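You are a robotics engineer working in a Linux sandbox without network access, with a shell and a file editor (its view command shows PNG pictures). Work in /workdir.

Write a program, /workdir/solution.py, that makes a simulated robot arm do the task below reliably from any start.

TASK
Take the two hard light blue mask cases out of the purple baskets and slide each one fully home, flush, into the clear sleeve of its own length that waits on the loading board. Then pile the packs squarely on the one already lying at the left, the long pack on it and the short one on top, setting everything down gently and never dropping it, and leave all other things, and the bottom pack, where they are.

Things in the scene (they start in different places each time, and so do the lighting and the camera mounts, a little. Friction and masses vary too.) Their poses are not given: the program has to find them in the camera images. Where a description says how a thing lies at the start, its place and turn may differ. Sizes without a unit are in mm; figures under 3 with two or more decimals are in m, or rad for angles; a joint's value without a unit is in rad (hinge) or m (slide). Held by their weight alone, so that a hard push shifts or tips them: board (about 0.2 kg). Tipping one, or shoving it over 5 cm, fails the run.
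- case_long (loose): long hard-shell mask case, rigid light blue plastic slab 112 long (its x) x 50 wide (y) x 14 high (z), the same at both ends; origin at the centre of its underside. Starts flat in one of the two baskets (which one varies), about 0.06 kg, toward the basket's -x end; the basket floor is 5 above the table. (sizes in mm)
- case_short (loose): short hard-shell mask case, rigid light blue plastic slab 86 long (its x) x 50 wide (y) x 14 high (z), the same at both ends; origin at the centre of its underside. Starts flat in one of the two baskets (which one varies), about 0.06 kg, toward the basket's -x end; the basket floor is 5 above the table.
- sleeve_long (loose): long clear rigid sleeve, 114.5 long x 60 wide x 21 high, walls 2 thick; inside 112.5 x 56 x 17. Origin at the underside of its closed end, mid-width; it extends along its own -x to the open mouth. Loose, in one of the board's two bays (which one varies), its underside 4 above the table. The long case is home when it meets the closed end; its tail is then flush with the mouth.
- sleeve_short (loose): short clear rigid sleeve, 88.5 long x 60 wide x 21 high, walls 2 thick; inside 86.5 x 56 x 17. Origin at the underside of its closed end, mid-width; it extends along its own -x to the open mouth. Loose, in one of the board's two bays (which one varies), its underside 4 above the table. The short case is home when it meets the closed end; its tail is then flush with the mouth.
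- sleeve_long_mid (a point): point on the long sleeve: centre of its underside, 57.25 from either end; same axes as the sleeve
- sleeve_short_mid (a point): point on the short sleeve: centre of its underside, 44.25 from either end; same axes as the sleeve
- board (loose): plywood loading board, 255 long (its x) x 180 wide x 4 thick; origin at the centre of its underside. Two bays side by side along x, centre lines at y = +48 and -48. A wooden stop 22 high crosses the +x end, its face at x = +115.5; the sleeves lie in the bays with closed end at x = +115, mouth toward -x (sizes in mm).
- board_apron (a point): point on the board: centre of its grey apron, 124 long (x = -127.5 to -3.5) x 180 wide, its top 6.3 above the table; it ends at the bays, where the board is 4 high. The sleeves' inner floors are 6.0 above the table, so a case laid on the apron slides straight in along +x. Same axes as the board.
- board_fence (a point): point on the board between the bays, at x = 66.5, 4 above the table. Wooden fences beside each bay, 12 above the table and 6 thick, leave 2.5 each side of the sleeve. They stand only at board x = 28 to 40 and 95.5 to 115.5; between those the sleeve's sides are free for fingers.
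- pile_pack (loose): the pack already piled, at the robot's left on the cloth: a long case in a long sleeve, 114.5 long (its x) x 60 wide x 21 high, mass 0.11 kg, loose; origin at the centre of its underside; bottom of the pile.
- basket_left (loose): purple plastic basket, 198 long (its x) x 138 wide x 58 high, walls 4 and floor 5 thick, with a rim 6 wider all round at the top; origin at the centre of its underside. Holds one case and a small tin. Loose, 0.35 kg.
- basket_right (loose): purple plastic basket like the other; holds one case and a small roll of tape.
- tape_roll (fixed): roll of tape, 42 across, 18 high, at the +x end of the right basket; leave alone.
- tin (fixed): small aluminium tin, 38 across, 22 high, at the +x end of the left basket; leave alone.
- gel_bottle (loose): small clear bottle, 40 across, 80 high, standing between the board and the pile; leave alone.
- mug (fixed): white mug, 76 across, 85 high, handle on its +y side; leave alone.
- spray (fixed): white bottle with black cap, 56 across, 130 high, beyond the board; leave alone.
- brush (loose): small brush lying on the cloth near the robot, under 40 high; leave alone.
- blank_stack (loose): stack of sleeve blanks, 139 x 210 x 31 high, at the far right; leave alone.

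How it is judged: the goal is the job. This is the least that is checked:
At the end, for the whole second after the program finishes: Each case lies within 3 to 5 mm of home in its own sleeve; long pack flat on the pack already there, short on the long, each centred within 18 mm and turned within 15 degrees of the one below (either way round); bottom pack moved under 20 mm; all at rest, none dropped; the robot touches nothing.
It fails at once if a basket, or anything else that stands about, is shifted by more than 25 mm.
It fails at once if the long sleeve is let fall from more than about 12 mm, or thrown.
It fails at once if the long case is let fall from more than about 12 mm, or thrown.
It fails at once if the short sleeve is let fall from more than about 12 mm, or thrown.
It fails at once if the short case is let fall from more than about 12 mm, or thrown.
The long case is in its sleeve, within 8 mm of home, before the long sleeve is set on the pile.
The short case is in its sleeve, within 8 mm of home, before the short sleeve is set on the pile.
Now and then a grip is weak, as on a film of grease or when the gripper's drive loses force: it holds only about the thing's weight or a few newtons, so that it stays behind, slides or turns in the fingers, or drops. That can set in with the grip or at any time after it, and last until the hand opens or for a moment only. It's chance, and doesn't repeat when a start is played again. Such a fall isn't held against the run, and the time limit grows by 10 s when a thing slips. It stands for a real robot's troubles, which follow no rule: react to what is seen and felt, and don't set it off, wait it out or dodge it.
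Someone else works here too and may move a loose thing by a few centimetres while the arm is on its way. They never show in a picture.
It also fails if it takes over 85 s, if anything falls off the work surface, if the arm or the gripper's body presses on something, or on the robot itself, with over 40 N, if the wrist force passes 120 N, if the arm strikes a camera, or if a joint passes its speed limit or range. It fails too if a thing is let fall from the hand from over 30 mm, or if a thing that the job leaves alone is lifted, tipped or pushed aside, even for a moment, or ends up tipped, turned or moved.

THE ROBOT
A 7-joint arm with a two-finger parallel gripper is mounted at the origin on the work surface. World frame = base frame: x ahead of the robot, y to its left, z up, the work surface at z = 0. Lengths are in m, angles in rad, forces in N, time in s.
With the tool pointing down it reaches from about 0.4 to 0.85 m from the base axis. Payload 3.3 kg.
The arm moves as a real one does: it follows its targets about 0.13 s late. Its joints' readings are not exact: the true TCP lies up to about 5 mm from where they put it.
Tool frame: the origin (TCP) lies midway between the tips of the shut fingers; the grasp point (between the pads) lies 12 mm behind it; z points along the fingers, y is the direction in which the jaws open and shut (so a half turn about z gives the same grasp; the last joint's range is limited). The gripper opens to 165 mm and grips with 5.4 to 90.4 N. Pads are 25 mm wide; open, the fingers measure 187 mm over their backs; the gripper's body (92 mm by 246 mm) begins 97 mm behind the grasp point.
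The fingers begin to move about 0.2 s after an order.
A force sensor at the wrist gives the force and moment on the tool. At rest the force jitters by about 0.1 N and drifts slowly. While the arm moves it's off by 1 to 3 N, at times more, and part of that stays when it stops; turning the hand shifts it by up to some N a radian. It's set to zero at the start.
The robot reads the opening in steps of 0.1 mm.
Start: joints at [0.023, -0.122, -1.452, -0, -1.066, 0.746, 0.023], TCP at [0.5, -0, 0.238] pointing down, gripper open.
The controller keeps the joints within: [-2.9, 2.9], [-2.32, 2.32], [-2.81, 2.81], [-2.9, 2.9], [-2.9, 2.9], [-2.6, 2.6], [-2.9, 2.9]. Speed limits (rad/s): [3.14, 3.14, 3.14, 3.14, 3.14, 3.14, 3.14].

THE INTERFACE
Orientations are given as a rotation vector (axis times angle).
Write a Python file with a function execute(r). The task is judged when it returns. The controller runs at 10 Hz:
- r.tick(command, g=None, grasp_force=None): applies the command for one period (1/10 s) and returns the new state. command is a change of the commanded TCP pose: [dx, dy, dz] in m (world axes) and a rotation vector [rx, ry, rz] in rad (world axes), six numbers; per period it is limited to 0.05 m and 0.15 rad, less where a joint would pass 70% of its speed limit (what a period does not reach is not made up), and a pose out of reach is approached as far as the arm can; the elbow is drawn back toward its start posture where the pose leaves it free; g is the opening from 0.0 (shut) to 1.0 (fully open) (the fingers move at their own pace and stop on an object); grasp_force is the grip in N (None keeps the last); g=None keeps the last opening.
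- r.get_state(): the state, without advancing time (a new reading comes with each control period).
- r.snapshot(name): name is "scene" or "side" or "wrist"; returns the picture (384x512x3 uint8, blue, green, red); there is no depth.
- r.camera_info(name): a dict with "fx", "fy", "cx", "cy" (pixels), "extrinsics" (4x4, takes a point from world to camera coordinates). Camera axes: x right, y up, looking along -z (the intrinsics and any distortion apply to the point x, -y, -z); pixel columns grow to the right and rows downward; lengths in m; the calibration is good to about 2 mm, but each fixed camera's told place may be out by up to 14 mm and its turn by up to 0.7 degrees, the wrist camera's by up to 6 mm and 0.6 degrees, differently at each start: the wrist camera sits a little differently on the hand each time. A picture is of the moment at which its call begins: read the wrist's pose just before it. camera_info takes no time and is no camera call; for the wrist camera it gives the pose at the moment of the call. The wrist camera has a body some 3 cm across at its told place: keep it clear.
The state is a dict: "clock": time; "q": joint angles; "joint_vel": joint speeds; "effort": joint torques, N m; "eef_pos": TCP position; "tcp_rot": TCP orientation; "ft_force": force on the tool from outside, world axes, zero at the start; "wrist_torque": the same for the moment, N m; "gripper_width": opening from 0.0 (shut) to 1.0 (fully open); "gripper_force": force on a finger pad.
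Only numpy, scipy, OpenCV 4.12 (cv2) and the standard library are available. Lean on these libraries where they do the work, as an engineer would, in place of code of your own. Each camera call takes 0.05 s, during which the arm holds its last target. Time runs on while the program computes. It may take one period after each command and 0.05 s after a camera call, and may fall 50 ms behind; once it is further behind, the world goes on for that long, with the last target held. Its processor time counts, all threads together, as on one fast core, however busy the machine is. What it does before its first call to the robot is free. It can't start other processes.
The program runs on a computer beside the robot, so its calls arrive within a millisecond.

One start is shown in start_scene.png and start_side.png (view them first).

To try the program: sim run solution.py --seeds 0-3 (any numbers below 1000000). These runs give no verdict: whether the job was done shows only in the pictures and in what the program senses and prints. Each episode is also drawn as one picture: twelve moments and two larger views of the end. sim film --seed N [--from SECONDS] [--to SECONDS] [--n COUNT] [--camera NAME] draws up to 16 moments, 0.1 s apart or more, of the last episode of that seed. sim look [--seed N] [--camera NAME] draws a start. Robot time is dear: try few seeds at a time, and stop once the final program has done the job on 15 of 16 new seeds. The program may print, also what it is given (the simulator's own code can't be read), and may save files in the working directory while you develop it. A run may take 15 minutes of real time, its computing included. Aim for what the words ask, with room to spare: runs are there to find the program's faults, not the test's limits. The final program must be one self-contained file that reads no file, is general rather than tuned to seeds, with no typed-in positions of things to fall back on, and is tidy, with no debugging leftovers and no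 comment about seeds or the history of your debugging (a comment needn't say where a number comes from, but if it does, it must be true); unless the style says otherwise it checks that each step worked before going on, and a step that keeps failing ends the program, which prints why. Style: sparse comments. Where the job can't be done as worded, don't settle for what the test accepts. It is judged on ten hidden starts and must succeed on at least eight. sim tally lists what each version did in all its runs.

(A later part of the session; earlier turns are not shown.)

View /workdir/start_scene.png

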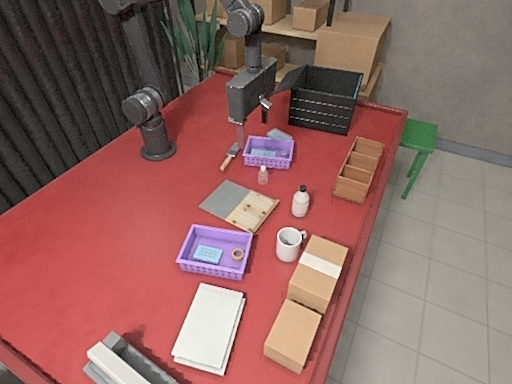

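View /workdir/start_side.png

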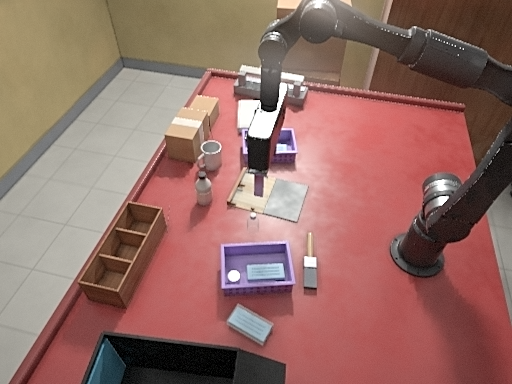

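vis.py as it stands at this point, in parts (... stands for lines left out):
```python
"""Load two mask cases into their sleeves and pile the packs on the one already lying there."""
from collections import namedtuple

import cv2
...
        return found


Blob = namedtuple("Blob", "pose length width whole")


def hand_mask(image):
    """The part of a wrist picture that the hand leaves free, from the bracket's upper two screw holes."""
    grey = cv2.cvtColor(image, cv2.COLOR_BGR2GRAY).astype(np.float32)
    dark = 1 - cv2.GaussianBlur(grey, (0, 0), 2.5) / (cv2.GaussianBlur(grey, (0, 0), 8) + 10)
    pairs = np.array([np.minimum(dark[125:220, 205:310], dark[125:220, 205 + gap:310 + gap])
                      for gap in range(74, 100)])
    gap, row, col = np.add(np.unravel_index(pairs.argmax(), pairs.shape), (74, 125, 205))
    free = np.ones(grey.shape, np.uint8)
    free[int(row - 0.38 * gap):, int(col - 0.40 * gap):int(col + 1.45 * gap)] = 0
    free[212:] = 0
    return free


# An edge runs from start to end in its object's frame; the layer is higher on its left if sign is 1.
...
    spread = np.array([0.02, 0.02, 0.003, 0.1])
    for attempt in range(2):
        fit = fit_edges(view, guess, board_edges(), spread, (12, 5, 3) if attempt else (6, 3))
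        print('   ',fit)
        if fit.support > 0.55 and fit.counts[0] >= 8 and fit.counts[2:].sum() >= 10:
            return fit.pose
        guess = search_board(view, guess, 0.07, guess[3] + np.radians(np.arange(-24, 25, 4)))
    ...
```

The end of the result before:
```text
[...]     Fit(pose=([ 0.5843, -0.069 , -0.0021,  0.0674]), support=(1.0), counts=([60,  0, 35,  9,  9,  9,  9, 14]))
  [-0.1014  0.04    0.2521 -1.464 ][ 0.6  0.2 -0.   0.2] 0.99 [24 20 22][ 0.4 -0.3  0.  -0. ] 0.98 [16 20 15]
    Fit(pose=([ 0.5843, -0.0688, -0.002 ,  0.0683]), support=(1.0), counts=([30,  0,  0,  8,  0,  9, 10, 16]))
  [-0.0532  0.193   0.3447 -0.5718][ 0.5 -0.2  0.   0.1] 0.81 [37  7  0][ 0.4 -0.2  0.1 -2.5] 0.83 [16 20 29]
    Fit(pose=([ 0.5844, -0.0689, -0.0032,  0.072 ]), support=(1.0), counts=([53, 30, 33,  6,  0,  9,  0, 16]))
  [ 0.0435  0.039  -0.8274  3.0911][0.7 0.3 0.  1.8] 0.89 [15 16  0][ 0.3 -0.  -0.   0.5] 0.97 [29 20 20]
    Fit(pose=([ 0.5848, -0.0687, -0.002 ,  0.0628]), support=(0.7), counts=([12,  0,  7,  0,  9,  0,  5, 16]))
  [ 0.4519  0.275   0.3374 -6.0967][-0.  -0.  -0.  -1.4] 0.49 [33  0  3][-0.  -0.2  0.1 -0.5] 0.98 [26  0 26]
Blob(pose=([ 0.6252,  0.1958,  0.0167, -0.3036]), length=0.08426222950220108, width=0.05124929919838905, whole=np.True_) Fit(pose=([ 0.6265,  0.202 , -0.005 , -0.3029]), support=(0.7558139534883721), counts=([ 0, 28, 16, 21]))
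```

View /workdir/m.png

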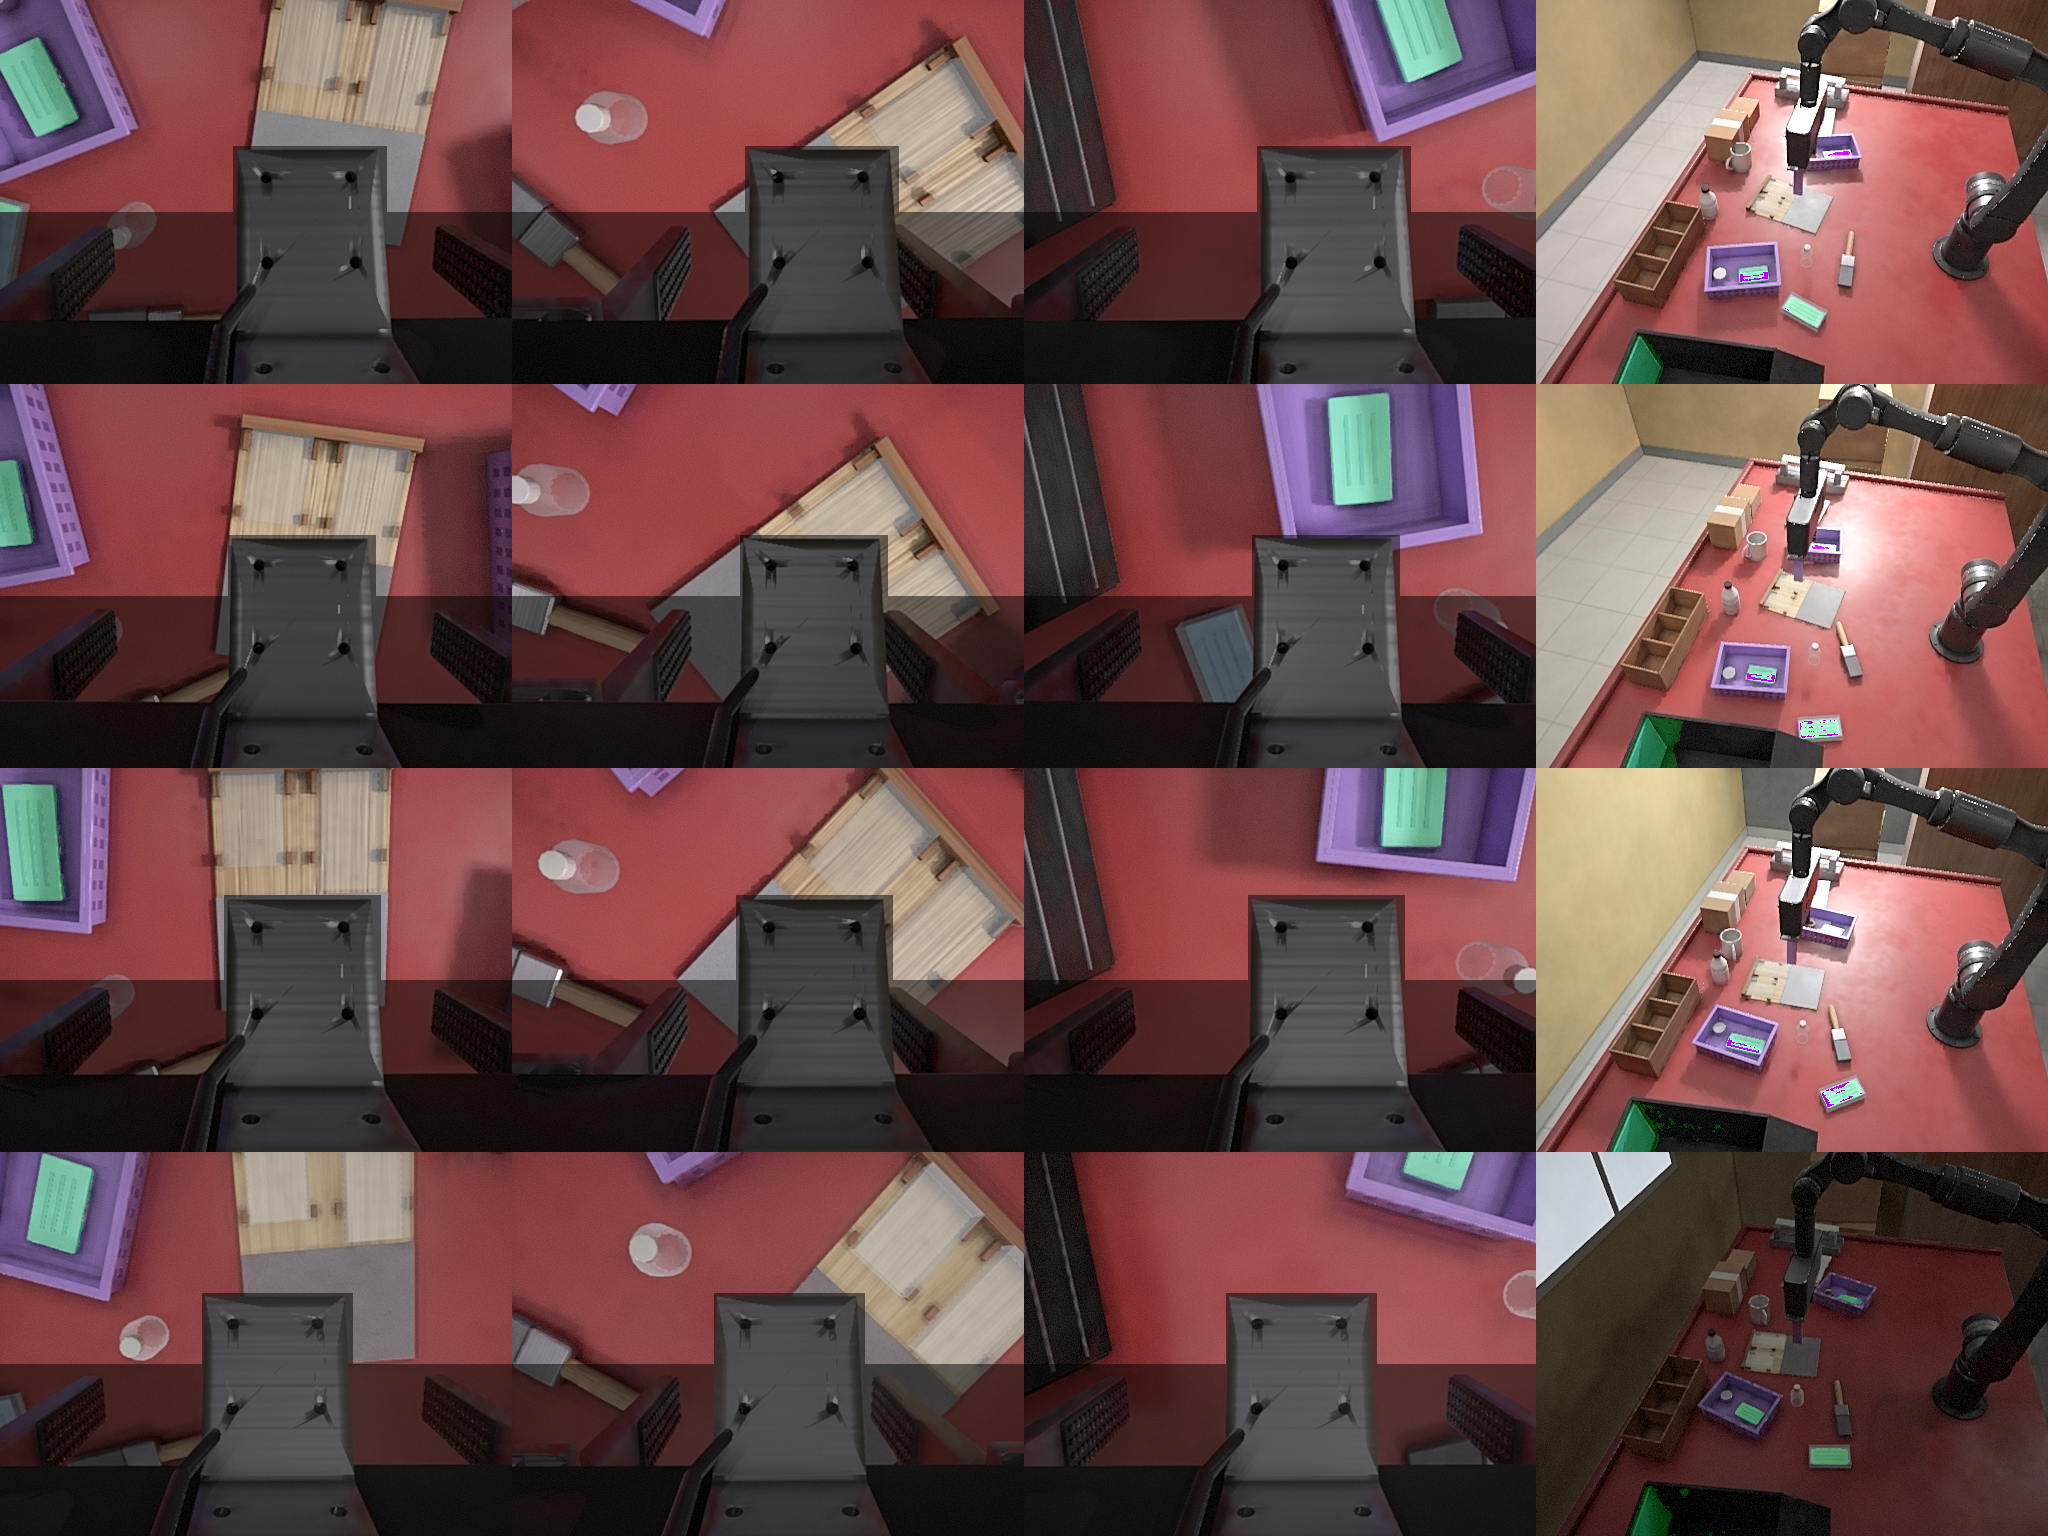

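```bash
cd /workdir; python3 - <<'E'
s=open('vis.py').read()
s=s.replace("        print('   ',fit)\n","")
s=s.replace("fit.counts[0] >= 8","fit.counts[:2].sum() >= 8")
s=s.replace('''def hand_mask(image):
    """The part of a wrist picture that the hand leaves free, from the bracket's upper two screw holes."""''','''def hand_masks(image):
    """What the hand leaves free of a wrist picture, shut and open, from the bracket's upper two screw holes."""''')
s=s.replace('''    free = np.ones(grey.shape, np.uint8)
    free[int(row - 0.38 * gap):, int(col - 0.40 * gap):int(col + 1.45 * gap)] = 0
    free[212:] = 0
    return free
''','''    shut = np.ones(grey.shape, np.uint8)
    shut[int(row - 0.38 * gap):, int(col - 0.40 * gap):int(col + 1.45 * gap)] = 0
    shut[int(row + 1.3 * gap):] = 0
    shut[212:, min(int(col - 0.7 * gap), 205):col] = 0
    opened = shut.copy()
    opened[212:] = 0
    return shut, opened
''')
open('vis.py','w').write(s)
E
cat > job.py <<'E'


# ---------------------------------------------------------------- arm

MAX_OPENING = 0.165
PAD_HALF_W = 0.0125
GRIP_FORCE = 30.0
DOWN = Rotation.from_rotvec([0, np.pi, 0])


class Slipped(StepFailed):
    pass


class Blocked(StepFailed):
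    pass


class Arm:
    """Moves the tool, always pointing down, and watches the grip and the wrist force meanwhile."""

    def __init__(self, robot):
        self.robot = robot
        self.state = robot.get_state()
        self.aims = [np.r_[self.state["eef_pos"], 0.0]] * 3
        self.opening = None
        self.held_width = None

    @property
    def aim(self):
        return self.aims[-1]

    @property
    def width(self):
        return self.state["gripper_width"] * MAX_OPENING

    @property
    def force(self):
        return np.array(self.state["ft_force"])

    def tick(self, step=np.zeros(4), trim=0.0):
        """One period. Trim, per axis or for all, feeds back the error that friction leaves in the joints."""
        due = 0.75 * self.aims[-2] + 0.25 * self.aims[-3]
        turn = Rotation.from_euler("z", due[3]) * DOWN * Rotation.from_rotvec(self.state["tcp_rot"]).inv()
        error = np.r_[due[:3] - self.state["eef_pos"], turn.as_rotvec()]
        command = np.r_[step[:3], 0, 0, step[3]] + 0.35 * error * trim
        self.aims = self.aims[-2:] + [self.aim + step]
        self.state = self.robot.tick(command, self.opening, GRIP_FORCE)
        if self.held_width and abs(self.width - self.held_width) > 0.006:
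            self.held_width = None
            raise Slipped("it slipped out of the fingers")

    def hold(self, ticks, trim=1.0):
        for _ in range(ticks):
            self.tick(trim=trim * np.allclose(self.aims[0], self.aim, atol=0.003))

    def move(self, *poses, speed=0.4, accel=1.5, settle=0, limit=None, trim=0.0):
        """Go through the poses with rounded corners; stop if the wrist force changes by more than limit."""
        steps, start = np.zeros((0, 4)), self.aim
        for pose in poses:
            leg, start = pose - start, pose
            span, turn = np.linalg.norm(leg[:3]), abs(leg[3])
            cruise = int(np.ceil(10 * max(span / speed, turn / 1.4, np.sqrt(span / accel), 0.1)))
            ramp = int(np.ceil(10 * max(10 * span / cruise / accel, 10 * turn / cruise / 5, 0.1)))
            shares = np.convolve(np.ones(cruise), np.hanning(ramp + 2)[1:-1])
            overlap = min(2, len(steps) // 2, len(shares) // 2)
            steps = np.vstack([steps, np.zeros((len(shares) - overlap, 4))])
            steps[-len(shares):] += np.outer(shares / shares.sum(), leg)
        rest = self.force
        for step in steps:
            self.tick(step, trim)
            if limit and np.linalg.norm(self.force - rest) > limit:
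                self.tick(np.r_[self.state["eef_pos"] - self.aim[:3], 0] - step / 2)
                raise Blocked("the hand ran into something")
        self.hold(settle)

    def touch(self, lowest, rest):
        """Creep down until something carries the load. Returns that height, or None at lowest."""
        sideways = np.array([1, 1, 0, 1, 1, 1])
        while self.force[2] - rest < 2.0:
            if self.aim[2] < lowest:
                return None
            self.tick(np.array([0, 0, -0.001, 0]), sideways)
        height = self.state["eef_pos"][2]
        self.tick(np.array([0, 0, height - self.aim[2], 0]))
        return height

    def set_fingers(self, width):
        self.held_width = None
        self.opening = width / MAX_OPENING

    def await_fingers(self):
        for _ in range(12):
            if abs(self.width - self.opening * MAX_OPENING) < 0.003:
                return
            self.tick()
        raise StepFailed("the fingers are blocked")

    def grip(self, width):
        self.set_fingers(0.0)
        for count in range(12):
            before = self.width
            self.tick()
            if count >= 3 and abs(self.width - before) < 0.0003:
                break
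        if abs(self.width - width) > 0.004:
            raise StepFailed(f"the fingers closed to {self.width * 1000:.0f} mm, not {width * 1000:.0f} mm")
        self.held_width = self.width


# ---------------------------------------------------------------- job

TRAVEL_Z = 0.11
LOOK_Z = 0.15
CASE_OPENING = CASE_W + 0.018
PACK_OPENING = SLEEVE_W + 0.016
PUSH_OPENING = 0.020
CASE_TIP_Z = 0.004
PACK_TIP_Z = 0.006
PUSH_TIP_Z = 0.004
LEAD_IN = 0.005
ATTEMPTS = 4


class Job:
    def __init__(self, robot):
        self.robot = robot
        self.arm = Arm(robot)
        self.mount = np.zeros(6)
        self.masks = None
        self.table = 0.0
        self.board = None
        self.bays = {}
        self.pile = None
        self.sightings = []

    def run(self):
        self.survey()
        self.calibrate()
        for level, kind in enumerate((LONG, SHORT), 1):
            self.attempt(f"loading the {kind.name} case", self.load_case, kind)
            self.attempt(f"piling the {kind.name} pack", self.pile_pack, kind, level)

    def attempt(self, name, step, *args):
        for count in range(ATTEMPTS):
            try:
                return step(*args, again=count > 0)
            except StepFailed as problem:
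                print(f"{self.arm.state['clock']:.1f} s, {name}: {problem}")
                if self.arm.held_width:
                    raise
                self.rise(LOOK_Z)
        raise StepFailed(f"{name} failed {ATTEMPTS} times")

    def rise(self, z):
        self.arm.move(at_height(self.arm.aim, max(z, self.arm.aim[2])), settle=2)

    # Looking

    def look(self):
        info = self.robot.camera_info("wrist")
        image = self.robot.snapshot("wrist")
        self.masks = self.masks or hand_masks(image)
        return View(image, info, self.mount, self.masks[int(self.arm.width > 0.025)])

    def look_around(self):
        """Blue things within reach in the fixed cameras, best seen first, and the baskets."""
        views = [View(self.robot.snapshot(name), self.robot.camera_info(name)) for name in ("scene", "side")]
        baskets = [b.pose for v in views for b in v.blobs(v.purple(), 0.04, 0.008)]
        blobs = [b for v in views for b in v.blobs(v.blue(), 0.018, 0.0007)
                 if b.length < 0.18 and 0.3 < np.hypot(*b.pose[:2]) < 0.85]
        things = []
        for blob in sorted(blobs, key=lambda b: -b.length * b.width):
            if all(distance(blob.pose, other.pose) > 0.045 for other in things):
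                things.append(blob)
        return things, baskets, views

    def survey(self):
        things, baskets, views = self.look_around()
        loose = [t for t in things if all(distance(t.pose, basket) > 0.09 for basket in baskets)]
        if not loose:
            raise StepFailed("the bottom pack is not in view")
        self.pile = at_height(loose[0].pose, 0.0)
        self.sightings = [t for t in things if t not in loose]
        self.board = search_board(views[0], np.array([0.6, 0, 0, 0]), 0.25, np.radians(np.arange(-48, 49, 8)))

    def calibrate(self):
        """Find the camera's mount by turning the hand over the board, and the fingertips' height by touch."""
        arm = self.arm
        arm.set_fingers(0.0)
        spot = shifted(self.board, x=-0.06)
        views, boards = [], []
        for z, turn in ((0.13, 0.9), (0.10, -0.9), (APRON_TOP + 0.008, 0.0)):
            arm.move(shifted(spot, z=z, yaw=turn), settle=3)
            views.append(self.look())
            self.board = locate_board(views[-1], self.board)
            boards.append(self.board)
        self.mount, self.board, error = calibrate_mount(views, boards)
        if error > 0.6:
            raise StepFailed("the views of the board disagree")
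        height = arm.touch(APRON_TOP - 0.010, arm.force[2])
        if height is None:
            raise StepFailed("the apron was not felt")
        self.table = height - APRON_TOP
        lift = self.table - self.board[2]
        self.mount[:3] += lift * views[-1].told[2, :3]
        self.board[2] = self.table
        for view in views:
            view.mount = self.mount
        bay = find_long_bay(views[2], self.board) or find_long_bay(views[1], self.board)
        if bay is None:
            raise StepFailed("the sleeves cannot be told apart")
        self.bays = {LONG: bay, SHORT: -bay}
        dbg("mount", self.mount * 1e3, error, "table", self.table, lift, self.board, bay)

    def go_to(self, pose, **options):
        """Travel above everything that stands about."""
        arm = self.arm
        legs = [pose]
        if distance(arm.aim, pose) > 0.02:
            legs = [at_height(pose, max(pose[2], TRAVEL_Z))] + legs * int(pose[2] < TRAVEL_Z)
            if arm.aim[2] < TRAVEL_Z - 0.01:
                legs.insert(0, at_height(arm.aim, TRAVEL_Z))
        arm.move(*legs, **options)

    def inspect(self, guess, top):
        """Look at the blue thing near guess, with all of it in the clear left part of the wrist picture."""
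        for _ in range(3):
            guess[3] = nearest_half_turn(guess[3], 0.5 * np.arctan2(guess[1], guess[0]))
            self.go_to(at_height(shifted(guess, x=-0.06, y=-0.105), LOOK_Z), settle=2)
            view = self.look()
            blobs = [b for b in view.blobs(view.blue(), top, 0.0004) if distance(b.pose, guess) < 0.09]
            if not blobs:
                break
            blob = min(blobs, key=lambda b: distance(b.pose, guess))
            blob.pose[3] = nearest_half_turn(blob.pose[3], guess[3])
            if blob.whole:
                return view, blob
            guess = np.r_[blob.pose[:2] + 0.5 * (blob.pose[:2] - guess[:2]), guess[2:]]
        return None, None

    def find_case(self, kind, again):
        if again:
            self.sightings = [t for t in self.look_around()[0] if distance(t.pose, self.pile) > 0.05]
        for seen in sorted(self.sightings, key=lambda t: abs(t.length - kind.length)):
            view, blob = self.inspect(seen.pose.copy(), self.table + BASKET_FLOOR + CASE_H)
            if blob and abs(blob.length / blob.width - kind.length / CASE_W) < 0.27:
                fit = fit_case(view, at_height(blob.pose, self.table + BASKET_FLOOR), kind)
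                dbg("case", blob, fit, fit_case(view, fit.pose, kind, 0.02).pose[2] - self.table)
                if fit.support > 0.5:
                    self.sightings.remove(seen)
                    return fit.pose
        raise StepFailed("the case was not found")

    def sleeve(self, view, kind):
        self.board = locate_board(view, self.board)
        nominal = sleeve_pose(self.board, self.bays[kind], kind)
        fit = fit_sleeve(view, nominal, kind)
        dbg("board", self.board, "sleeve", relative(nominal, fit.pose) * 1e3, fit.support, fit.counts)
        offset = relative(nominal, fit.pose)
        if min(fit.counts[0], fit.counts[2]) < 6:
            return nominal
        return shifted(nominal, y=np.clip(offset[1], -0.0025, 0.0025), yaw=offset[3])

    # Loading

    def load_case(self, kind, again):
        self.arm.set_fingers(CASE_OPENING)
        self.pick_case(kind, self.find_case(kind, again))
        self.push_home(kind, self.lay_on_apron(kind))

    def pick_case(self, kind, case):
        arm = self.arm
        self.go_to(at_height(shifted(case, x=-0.045), TRAVEL_Z), settle=3)
        view = self.look()
        fit = fit_case(view, case, kind)
        dbg("close", relative(case, fit.pose) * 1e3, fit.support, fit.counts, fit_case(view, fit.pose, kind, 0.02).pose[2] - self.table)
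        if fit.support < 0.5 or fit.counts[0] < 5:
            raise StepFailed("the case has moved")
        case = fit.pose
        arm.move(at_height(case, 0.075), shifted(case, z=0.024), speed=0.2)
        arm.hold(2)
        arm.move(shifted(case, z=CASE_TIP_Z), speed=0.05, limit=8, trim=1.0)
        arm.grip(CASE_W)

    def lay_on_apron(self, kind):
        arm = self.arm
        x = -kind.sleeve / 2 - LEAD_IN - kind.length / 2
        self.go_to(at_height(shifted(self.board, -0.06, self.bays[kind]), TRAVEL_Z), settle=2)
        spot = shifted(self.sleeve(self.look(), kind), x)
        arm.move(at_height(spot, self.table + 0.04), speed=0.2, settle=3)
        spot = at_height(shifted(self.sleeve(self.look(), kind), x), self.table + APRON_TOP)
        self.set_down(shifted(spot, z=CASE_TIP_Z), CASE_OPENING)
        return spot

    def set_down(self, pose, opening):
        arm = self.arm
        rest = arm.force[2]
        arm.move(shifted(pose, z=0.005), speed=0.08, limit=8)
        arm.hold(2)
        height = arm.touch(pose[2] - 0.008, rest)
        if height is None:
            raise StepFailed("nothing was felt underneath")
        dbg("touch", (height - pose[2]) * 1e3)
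        arm.set_fingers(opening)
        arm.await_fingers()

    def push_home(self, kind, case):
        arm = self.arm
        z = self.table + APRON_TOP + PUSH_TIP_Z
        arm.move(at_height(shifted(case, x=kind.length / 2 - 0.078), z), speed=0.15, settle=2)
        view = self.look()
        sleeve = self.sleeve(view, kind)
        fit = fit_case(view, case, kind)
        case = fit.pose
        nose = relative(sleeve, shifted(case, x=kind.length / 2))
        dbg("nose", (nose + [kind.sleeve / 2, 0, 0, 0]) * 1e3, fit.support, fit.counts)
        tail = relative(sleeve, shifted(case, x=-kind.length / 2))
        arm.move(at_height(shifted(sleeve, tail[0] - PAD_HALF_W - 0.004, tail[1]), z), speed=0.15)
        arm.set_fingers(PUSH_OPENING)
        arm.hold(2)
        arm.await_fingers()
        before = self.board = locate_board(self.look(), self.board)
        entered = -kind.sleeve / 2 + 0.008 - kind.length - PAD_HALF_W
        arm.move(at_height(shifted(sleeve, entered), z), speed=0.03, limit=6, trim=1.0, settle=1)
        self.board = locate_board(self.look(), self.board)
        dbg("board shift", relative(before, self.board) * 1e3)
        flush = -kind.sleeve / 2 - PAD_HALF_W
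        arm.move(at_height(shifted(sleeve, flush - 0.008), z), speed=0.09, accel=0.5, limit=8, trim=1.0)
        arm.move(at_height(shifted(sleeve, flush + 0.001), z), speed=0.02, limit=8, trim=1.0, settle=2)
        arm.move(at_height(shifted(sleeve, flush - 0.01), z + 0.002), at_height(shifted(sleeve, flush - 0.075), z + 0.03), speed=0.2, settle=2)
        view = self.look()
        self.board = locate_board(view, self.board)
        dbg("board shift", relative(before, self.board) * 1e3)
        home = shifted(sleeve_pose(self.board, self.bays[kind], kind), x=-0.00075, z=SLEEVE_WALL)
        fit = fit_case(view, home, kind)
        dbg("home", relative(home, fit.pose) * 1e3, fit.support, fit.counts)

    # Piling

    def pile_pack(self, kind, level, again):
        arm = self.arm
        arm.set_fingers(PACK_OPENING)
        pack = sleeve_pose(self.board, self.bays[kind], kind)
        arm.move(shifted(pack, z=SLEEVE_H + 0.012), speed=0.25, settle=2)
        arm.move(shifted(pack, z=PACK_TIP_Z), speed=0.06, limit=8, trim=1.0)
        arm.grip(SLEEVE_W)
        top = self.table + level * SLEEVE_H
        view, blob = self.inspect(self.pile.copy(), top - 0.005)
        if blob is None:
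            raise StepFailed("the pile was not found")
        dbg("pile", blob, relative(self.pile, blob.pose) * 1e3)
        self.pile = at_height(blob.pose, top)
        arm.move(at_height(shifted(self.pile, x=-0.045), TRAVEL_Z), settle=2)
        view = self.look()
        fit = fit_case(view, shifted(self.pile, z=-0.019), LONG)
        dbg("pile2", relative(self.pile, fit.pose) * 1e3, fit.support, fit.counts)
        arm.move(shifted(self.pile, z=0.045), speed=0.2, settle=2)
        self.set_down(shifted(self.pile, z=PACK_TIP_Z), PACK_OPENING)
        view, blob = self.inspect(self.pile.copy(), top + 0.016)
        dbg("piled", blob, relative(self.pile, blob.pose) * 1e3)


def execute(r):
    try:
        Job(r).run()
    except StepFailed as problem:
        print(f"Stopped: {problem}")
E
sed -i 's/^Blob = namedtuple("Blob", "pose length width whole")/@dataclass(eq=False)\nclass Blob:\n    pose: np.ndarray\n    length: float\n    width: float\n    whole: bool/; s/^from collections import namedtuple/from collections import namedtuple\nfrom dataclasses import dataclass/' vis.py
cat > tail.py <<'E'

import pickle, os, traceback, hashlib
np.set_printoptions(precision=4, suppress=True, linewidth=200)
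_R=[None]
def dbg(*a): print('%5.1f'%_R[0].get_state()['clock'], *[str(x).replace('array','').replace('np.float64','') if not isinstance(x,float) else round(x,4) for x in a])
class Rec:
    def __init__(s,r): s.r=r; s.log=[]; s.shots=[]
    def get_state(s): return s.r.get_state()
    def camera_info(s,n): return s.r.camera_info(n)
    def tick(s,c,g=None,f=None):
        st=s.r.tick(c,g,f); s.log.append((np.array(c),g,st)); return st
    def snapshot(s,n):
        ci=s.r.camera_info(n); st=s.r.get_state(); im=s.r.snapshot(n); s.shots.append(dict(n=n,ci=ci,s=st,im=im)); return im
_ex=execute
def execute(r):
    rec=Rec(r); _R[0]=rec
    try: _ex(rec)
    except Exception: traceback.print_exc(file=__import__('sys').stdout)
    key='%03d'%len(os.listdir('d'))+'_'+hashlib.md5(rec.shots[0]['ci']['extrinsics'].tobytes()).hexdigest()[:4]
    print('log',key)
    pickle.dump((rec.shots,rec.log),open(f'd/{key}.pk','wb'))
E
cat vis.py job.py tail.py > dev.py; sim run dev.py --seeds 0-0
```

```text
seed 0: ran (48.62 s, 0.07 s of it while the program computed)
  peaks (forces smoothed over 0.04 s; joint_speed as a share of its limit): {'wrist_N': 8.84, 'joint_speed': 0.48}
  printed:
      5.6 mount [-4.0278  1.5347  0.3035  6.1191 -9.6305 -2.6948] 0.1841 table -0.002 0.0003 [ 0.5598 -0.0799 -0.002  -0.1467] -0.048
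      7.5 case Blob(pose=([ 0.4443, -0.3685,  0.017 ,  0.3914]), length=0.11090047657489777, width=0.051294125616550446, whole=np.True_) Fit(pose=([ 0.444 , -0.3672,  0.003 ,  0.3927]), support=(1.0), counts=([16, 37, 16, 37])) 0.0053
      8.3 close [ 0.3258 -0.3743  0.0361 10.1291] 0.8654 [16 14  0 15] 0.0125
     11.6 board [ 0.5594 -0.0797 -0.0013 -0.1482] sleeve [ 0.8002  0.449   0.0389 -0.7402] 0.6892 [ 9 20 22]
     12.4 board [ 0.5593 -0.0796 -0.002  -0.1491] sleeve [0.7821 0.5543 0.0099 2.2714] 0.9677 [19 20 21]
     13.7 touch 0.8515
     14.6 board [ 0.5594 -0.0794 -0.0022 -0.147 ] sleeve [ 0.4253  0.2946 -0.0224  0.6447] 0.95 [ 9 20  9]
     14.6 nose [ -4.7573   0.0566   2.5398 -12.2921] 0.814 [16 19  0  0]
     16.3 board shift [-0.3287 -0.2428 -0.3158 -2.141 ]
     19.0 board shift [-0.1257 -0.4908  0.3208  0.4668]
     19.0 home [-0.3432 -0.119  -0.0329  3.9091] 0.8333 [ 0 13 15  7]
     22.8 pile Blob(pose=([ 0.4231,  0.2995,  0.014 , -0.2778]), length=0.10917054116725922, width=0.0495518296957016, whole=np.True_) [  5.4098 -13.479   13.9974  10.5079]
     23.5 pile2 [  3.1895  -4.9876 -18.9998   2.6192] 0.5893 [16  0  0 17]
     25.7 touch -0.948
     27.2 piled Blob(pose=([ 0.4223,  0.296 ,  0.035 , -0.2761]), length=0.10866846889257431, width=0.05098242685198784, whole=np.True_) [ 0.1561 -3.6244 16.      1.6785]
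     28.3 case Blob(pose=([0.5921, 0.2261, 0.017 , 0.3968]), length=0.0845656543970108, width=0.049627359956502914, whole=np.True_) Fit(pose=([0.5917, 0.227 , 0.003 , 0.3986]), support=(0.9431818181818182), counts=([16, 28, 16, 23])) 0.0034
     29.2 close [ 0.9173 -0.3914  0.0168  2.7933] 1.0 [16 14  0 14] 0.0074
     32.4 board [ 0.5601 -0.0801 -0.0011 -0.1463] sleeve [ 0.5531 -0.0566 -0.0088  0.1423] 0.7679 [ 6 20 17]
     33.4 board [ 0.5604 -0.0805 -0.0015 -0.1481] sleeve [ 0.0851 -0.0047  0.0401  1.7068] 0.74 [17  2 18]
     34.7 touch 0.4838
     35.6 board [ 0.5603 -0.0804 -0.0015 -0.1487] sleeve [-0.0932  0.0605 -0.0194  1.5004] 0.8571 [ 8 20  8]
     35.6 nose [-5.067   0.6991  1.7303  3.8068] 0.9286 [16 16  0  7]
     37.1 board shift [ 0.2307 -0.1598 -0.0057 -1.5748]
     39.6 board shift [ 0.1448 -0.0259 -0.1395 -0.3491]
     39.6 home [ 0.5325  1.4877 -0.0363 -6.5385] 0.725 [ 0 12 16  1]
     43.1 pile Blob(pose=([ 0.4218,  0.2962,  0.035 , -0.2737]), length=0.10849575698375702, width=0.05094926431775093, whole=np.True_) [-0.3783 -3.5249 16.      4.0965]
     43.9 pile2 [  3.797    2.0673 -18.9794 -15.1025] 0.9143 [16 32  0 16]
     45.9 touch -0.6368
     47.3 piled Blob(pose=([ 0.4217,  0.293 ,  0.056 , -0.2733]), length=0.10108348727226257, width=0.05228323116898537, whole=np.True_) [ 0.7787 -3.119  16.      0.4169]
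    log 004_bf27
seed 0 drawn, picture: /workdir/pics/film_6_0.png
1 run
```

View /workdir/pics/film_6_0.png

```bash
cd /workdir; cat > sheet.py <<'E'
import sys,pickle,cv2,numpy as np,glob
sh,log=pickle.load(open(glob.glob(f'd/{sys.argv[1]}*')[0],'rb'))
t0,t1=(float(sys.argv[2]),float(sys.argv[3])) if len(sys.argv)>2 else (0.2,999)
ims=[]
for i,s in enumerate(sh):
  if t0<=s['s']['clock']<=t1:
    im=s['im'][:300].copy(); cv2.putText(im,'%d %.1f'%(i,s['s']['clock']),(5,290),0,.7,(0,255,255),2); ims.append(im)
while len(ims)%4: ims.append(ims[0]*0)
cv2.imwrite('m.png',np.vstack([np.hstack(ims[i:i+4]) for i in range(0,len(ims),4)]))
E
cat > tl.py <<'E'
import sys,pickle,numpy as np,glob
np.set_printoptions(precision=2,suppress=True,linewidth=200)
sh,log=pickle.load(open(glob.glob(f'd/{sys.argv[1]}*')[0],'rb'))
a=list(map(float,sys.argv[2:]))
for t0,t1 in zip(a[::2],a[1::2]):
  for c,g,s in log:
    if t0<=s['clock']<=t1: print('%.2f'%s['clock'],c[:3]*1e3,s['eef_pos']*1e3,s['ft_force'],(s['wrist_torque']*1e3).round(),'%.1f %.1f'%(s['gripper_width']*165,s['gripper_force']))
  print()
E
python3 sheet.py 004 0.2 30; python3 tl.py 004 4.5 5.9 9.3 11 12.8 14 17.5 18.7 24.9 26
```

View /workdir/m.png

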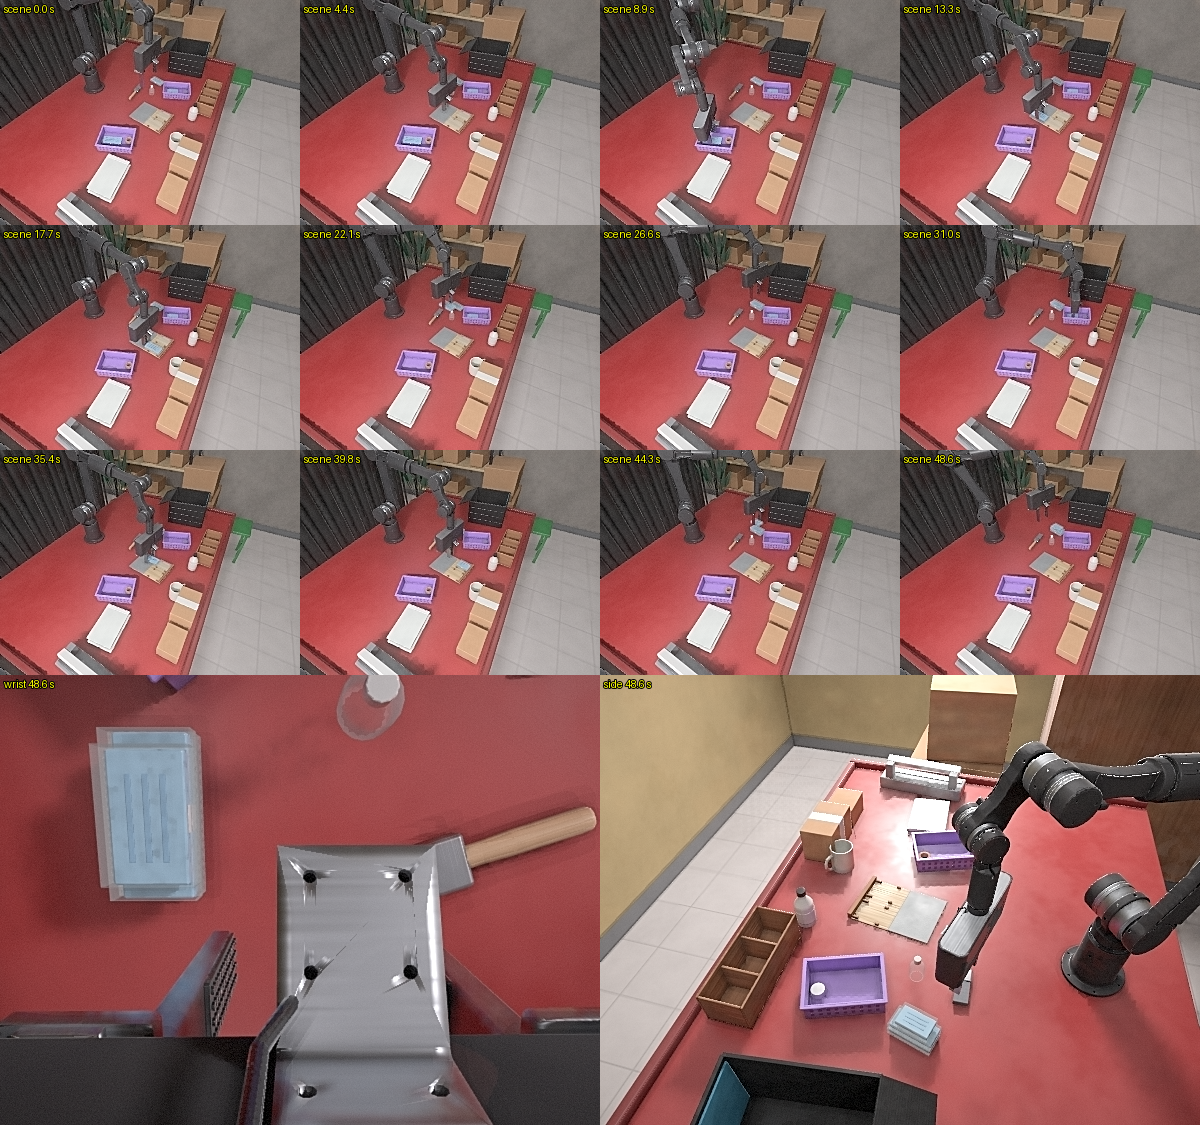

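```text
4.52 [-0.24  0.3  -1.  ] [493.02 -60.46  13.87] [ 0.15 -0.04 -0.26] [ 9. -2. -3.] 0.4 0.0
4.62 [-0.15  0.28 -1.  ] [492.87 -60.39  13.22] [-0.01 -0.22 -0.16] [  3.   8. -10.] 0.4 0.0
4.72 [-0.1   0.26 -1.  ] [492.74 -60.1   12.48] [ 0.01 -0.02  0.11] [12.  7. -1.] 0.4 0.0
4.82 [-0.05  0.16 -1.  ] [492.57 -59.81  11.48] [ 0.14 -0.02 -0.23] [12.  6.  3.] 0.4 0.0
4.92 [ 0.    0.06 -1.  ] [492.57 -59.53  10.48] [0.34 0.16 0.03] [14.  1. -2.] 0.4 0.0
5.02 [ 0.01 -0.04 -1.  ] [492.52 -59.42   9.4 ] [ 0.11 -0.14 -0.18] [14.  6. -2.] 0.4 0.0
5.12 [ 0.02 -0.08 -1.  ] [492.45 -59.42   8.34] [-0.16 -0.1  -0.11] [ 5.  6. -3.] 0.4 0.0
5.22 [ 0.05 -0.08 -1.  ] [492.48 -59.23   7.28] [ 0.23 -0.39  0.26] [-0. 10.  2.] 0.4 0.0
5.32 [ 0.04 -0.15 -1.  ] [492.56 -59.08   6.3 ] [ 0.22 -0.08 -0.33] [13.  1. -5.] 0.4 0.0
5.42 [ 0.01 -0.2  -1.  ] [492.65 -58.99   5.29] [ 0.08  0.19 -0.33] [4. 6. 2.] 0.4 0.0
5.52 [-0.02 -0.23 -1.  ] [492.59 -59.     4.3 ] [-0.42 -0.18  5.34] [ 32. 111.   3.] 0.4 3.5
5.62 [0. 0. 1.] [492.65 -59.     4.3 ] [-1.25  0.27  5.9 ] [ 85. 385.   0.] 0.4 2.9
5.72 [0.   0.   8.81] [492.65 -58.97   4.37] [0.23 0.05 2.14] [29. 42.  3.] 0.4 1.3
5.82 [ 0.    0.   26.43] [491.47 -58.99   9.75] [ 0.44 -0.44 -3.04] [15. -4.  3.] 0.4 0.0

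9.32 [ 0.05 -0.11 -3.82] [ 444.82 -367.67   23.96] [-0.7   0.06  0.03] [ 10.  31. -11.] 68.1 0.0
9.42 [-0.13  0.09 -3.97] [ 444.67 -367.7    20.03] [-0.89 -0.09  0.2 ] [-1. 33. -8.] 68.1 0.0
9.52 [-0.08  0.11 -4.  ] [ 444.4  -367.83   15.96] [-1.07  0.07 -0.33] [ 4. 33. -1.] 68.1 0.0
9.62 [ 0.02  0.15 -3.97] [ 444.17 -367.86   11.81] [-0.23 -0.07  0.25] [ 6. 32. -6.] 68.1 0.0
9.72 [0. 0. 0.] [ 443.92 -367.75    8.26] [-1.21 -0.15 -0.87] [ 1. 32. -9.] 68.1 0.0
9.82 [0. 0. 0.] [ 443.79 -367.71    6.95] [-0.73  0.   -0.29] [ 4. 28. -8.] 68.1 0.0
9.92 [0. 0. 0.] [ 444.06 -367.93    6.93] [-0.85  0.02  0.19] [-6. 24. -5.] 51.6 0.0
10.02 [0. 0. 0.] [ 444.09 -367.93    6.93] [-1.02 -0.13  0.41] [ 9. 37. -6.] 49.6 29.9
10.12 [0. 0. 0.] [ 444.1  -367.96    6.96] [-0.66 -0.19  0.37] [  4.  32. -11.] 49.6 29.9
10.22 [0.   0.   8.58] [ 444.05 -368.      6.93] [-0.76 -0.26  0.08] [-14.  12. -10.] 49.6 29.9
10.32 [ 0.    0.   25.74] [ 442.84 -367.01   11.83] [-0.9  -0.6  -4.33] [ 2. 24. -1.] 49.6 29.9
10.42 [ 0.    0.   34.32] [ 441.04 -365.87   33.2 ] [-1.52  0.98 -2.47] [46. 79. -6.] 49.6 29.9
10.52 [ 1.75  8.88 25.74] [ 443.57 -368.3    64.41] [-0.55 -0.82  0.17] [ 6. 27. -5.] 49.6 29.9
10.62 [ 5.25 26.65  8.58] [ 445.17 -364.6    91.47] [-1.36 -4.8   1.84] [-355.  149.  -14.] 49.6 29.9
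10.72 [ 6.99 35.54  0.  ] [ 451.07 -342.55  106.33] [-1.53 -2.79  3.47] [-191.  155.   -9.] 49.6 29.9
10.82 [ 6.99 35.54  0.  ] [ 457.95 -310.4   111.22] [-1.34 -2.55 -0.26] [-47.  48.  -5.] 49.6 29.9
10.92 [ 6.99 35.54  0.  ] [ 463.98 -274.5   111.81] [ 1.03 -1.1  -0.95] [10. 15.  3.] 49.6 29.9

12.82 [-0.04 -0.02 -6.17] [ 492.38 -118.05   20.57] [-0.07 -0.22 -0.99] [ 6. -2. -1.] 49.6 29.9
12.92 [0. 0. 0.] [ 492.03 -117.95   15.05] [ 0.05 -0.33 -1.83] [ 1. 14.  3.] 49.6 29.9
13.02 [0. 0. 0.] [ 491.98 -117.93   13.22] [ 0.52 -0.27 -1.06] [2. 3. 9.] 49.6 29.9
13.12 [ 0.14  0.04 -1.  ] [ 492.51 -118.06   12.99] [ 0.28  0.09 -0.49] [ 4. -2.  0.] 49.6 29.9
13.22 [-0.04  0.09 -1.  ] [ 492.75 -118.08   12.37] [ 0.21 -0.1  -0.5 ] [ 6. -2.  1.] 49.6 29.9
13.32 [-0.12  0.09 -1.  ] [ 492.58 -118.1    11.35] [ 0.23 -0.41 -0.75] [ 3. 15. -2.] 49.6 29.9
13.42 [-0.07  0.1  -1.  ] [ 492.44 -118.05   10.31] [-0.01  0.26 -0.62] [12. 17.  1.] 49.6 29.9
13.52 [-0.02  0.08 -1.  ] [ 492.36 -118.06    9.33] [-0.14  0.54  0.34] [11. 32.  2.] 49.6 29.9
13.62 [ 0.01  0.09 -1.  ] [ 492.39 -118.03    9.15] [-1.72  0.57  7.54] [-91. 523. -19.] 49.6 29.9
13.72 [0.   0.   1.85] [ 492.57 -118.08    9.15] [-1.59  0.5   8.12] [-99. 483. -25.] 49.6 29.9
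13.82 [0. 0. 0.] [ 492.59 -118.08    9.16] [-1.37  0.38  8.12] [-108.  471.  -25.] 49.6 29.9
13.92 [0. 0. 0.] [ 492.56 -118.09    9.14] [-1.64  0.45  8.08] [-110.  481.  -21.] 49.6 29.9

17.57 [ 1.79 -0.64  0.01] [ 532.59 -123.14    8.28] [ 0.99  0.93 -1.77] [-10. -89.   2.] 20.0 0.0
17.67 [ 1.42 -0.41  0.01] [ 534.44 -123.64    8.35] [-0.03  0.03 -0.09] [16. 15.  2.] 20.0 0.1
17.77 [ 1.62 -0.36 -0.02] [ 534.47 -123.84    8.32] [-0.45  0.21 -0.34] [51. 92. -3.] 20.0 0.3
17.87 [ 2.23 -0.38 -0.01] [ 536.44 -124.59    8.29] [ 0.12  0.34 -0.28] [16. 34. -2.] 20.0 0.1
17.97 [ 2.16 -0.21  0.  ] [ 538.74 -125.32    8.31] [0.01 0.35 0.26] [14. 23.  7.] 20.0 0.1
18.07 [0. 0. 0.] [ 540.69 -125.88    8.32] [0.36 0.52 0.16] [16. -1.  4.] 20.0 0.1
18.17 [ 0.14  0.32 -0.01] [ 541.27 -126.06    8.34] [ 0.2   0.28 -0.11] [22. 32.  5.] 20.0 0.1
18.27 [-10.88   1.6    2.  ] [ 541.57 -126.16    8.65] [ 0.54  0.03 -0.81] [19.  2.  1.] 20.0 0.1
18.37 [-8.04  1.18  3.5 ] [ 536.3  -125.4    10.72] [ 0.63 -0.29  0.92] [  6. -13.  -2.] 20.0 0.0
18.47 [-16.08   2.37   7.  ] [ 525.57 -123.74   13.73] [ 1.4  -0.05 -1.5 ] [ -7. -98.  -3.] 20.0 0.0
18.57 [-16.08   2.37   7.  ] [ 511.59 -121.67   19.69] [-0.    0.51  0.41] [  6. -21.   4.] 20.0 0.0
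18.67 [-16.08   2.37   7.  ] [ 496.05 -119.38   26.76] [ 0.41 -0.48 -0.85] [ 3. -8.  1.] 20.0 0.0

24.92 [0. 0. 0.] [422.26 299.83  29.19] [ 0.28 -0.08 -1.45] [-8.  8. -0.] 59.7 30.0
25.02 [ 0.3  -0.12 -1.  ] [422.75 300.19  28.94] [ 0.44 -0.12 -0.93] [  1. -15.   3.] 59.7 30.0
25.12 [ 0.13 -0.24 -1.  ] [422.94 300.39  28.31] [ 0.37 -0.26 -1.14] [ -5. -14.   0.] 59.7 30.0
25.22 [ 0.06 -0.31 -1.  ] [422.86 300.32  27.34] [ 0.54 -0.27 -0.89] [ 1. -5. -0.] 59.7 30.0
25.32 [ 0.09 -0.29 -1.  ] [422.84 300.04  26.25] [ 0.25 -0.08 -1.01] [2. 3. 1.] 59.7 30.0
25.42 [ 0.1  -0.19 -1.  ] [423.   299.61  25.19] [ 0.6   0.18 -1.04] [-10. -10.   6.] 59.7 30.0
25.52 [ 0.04 -0.04 -1.  ] [423.12 299.33  24.19] [ 0.53 -0.17 -1.18] [-5.  2. -4.] 59.7 30.0
25.62 [-0.    0.06 -1.  ] [423.22 299.34  24.05] [-0.59 -0.8   6.76] [-359.  362.    4.] 59.7 30.0
25.72 [0.   0.   1.05] [423.28 299.31  24.07] [-1.32 -0.78  8.78] [-478.  493.  -19.] 59.7 30.0
25.82 [0. 0. 0.] [423.27 299.31  24.06] [-1.29 -0.99  8.91] [-478.  495.  -30.] 59.7 30.0
25.92 [0. 0. 0.] [423.21 299.32  24.04] [-1.15 -0.94  8.84] [-478.  494.  -28.] 59.7 30.0
```

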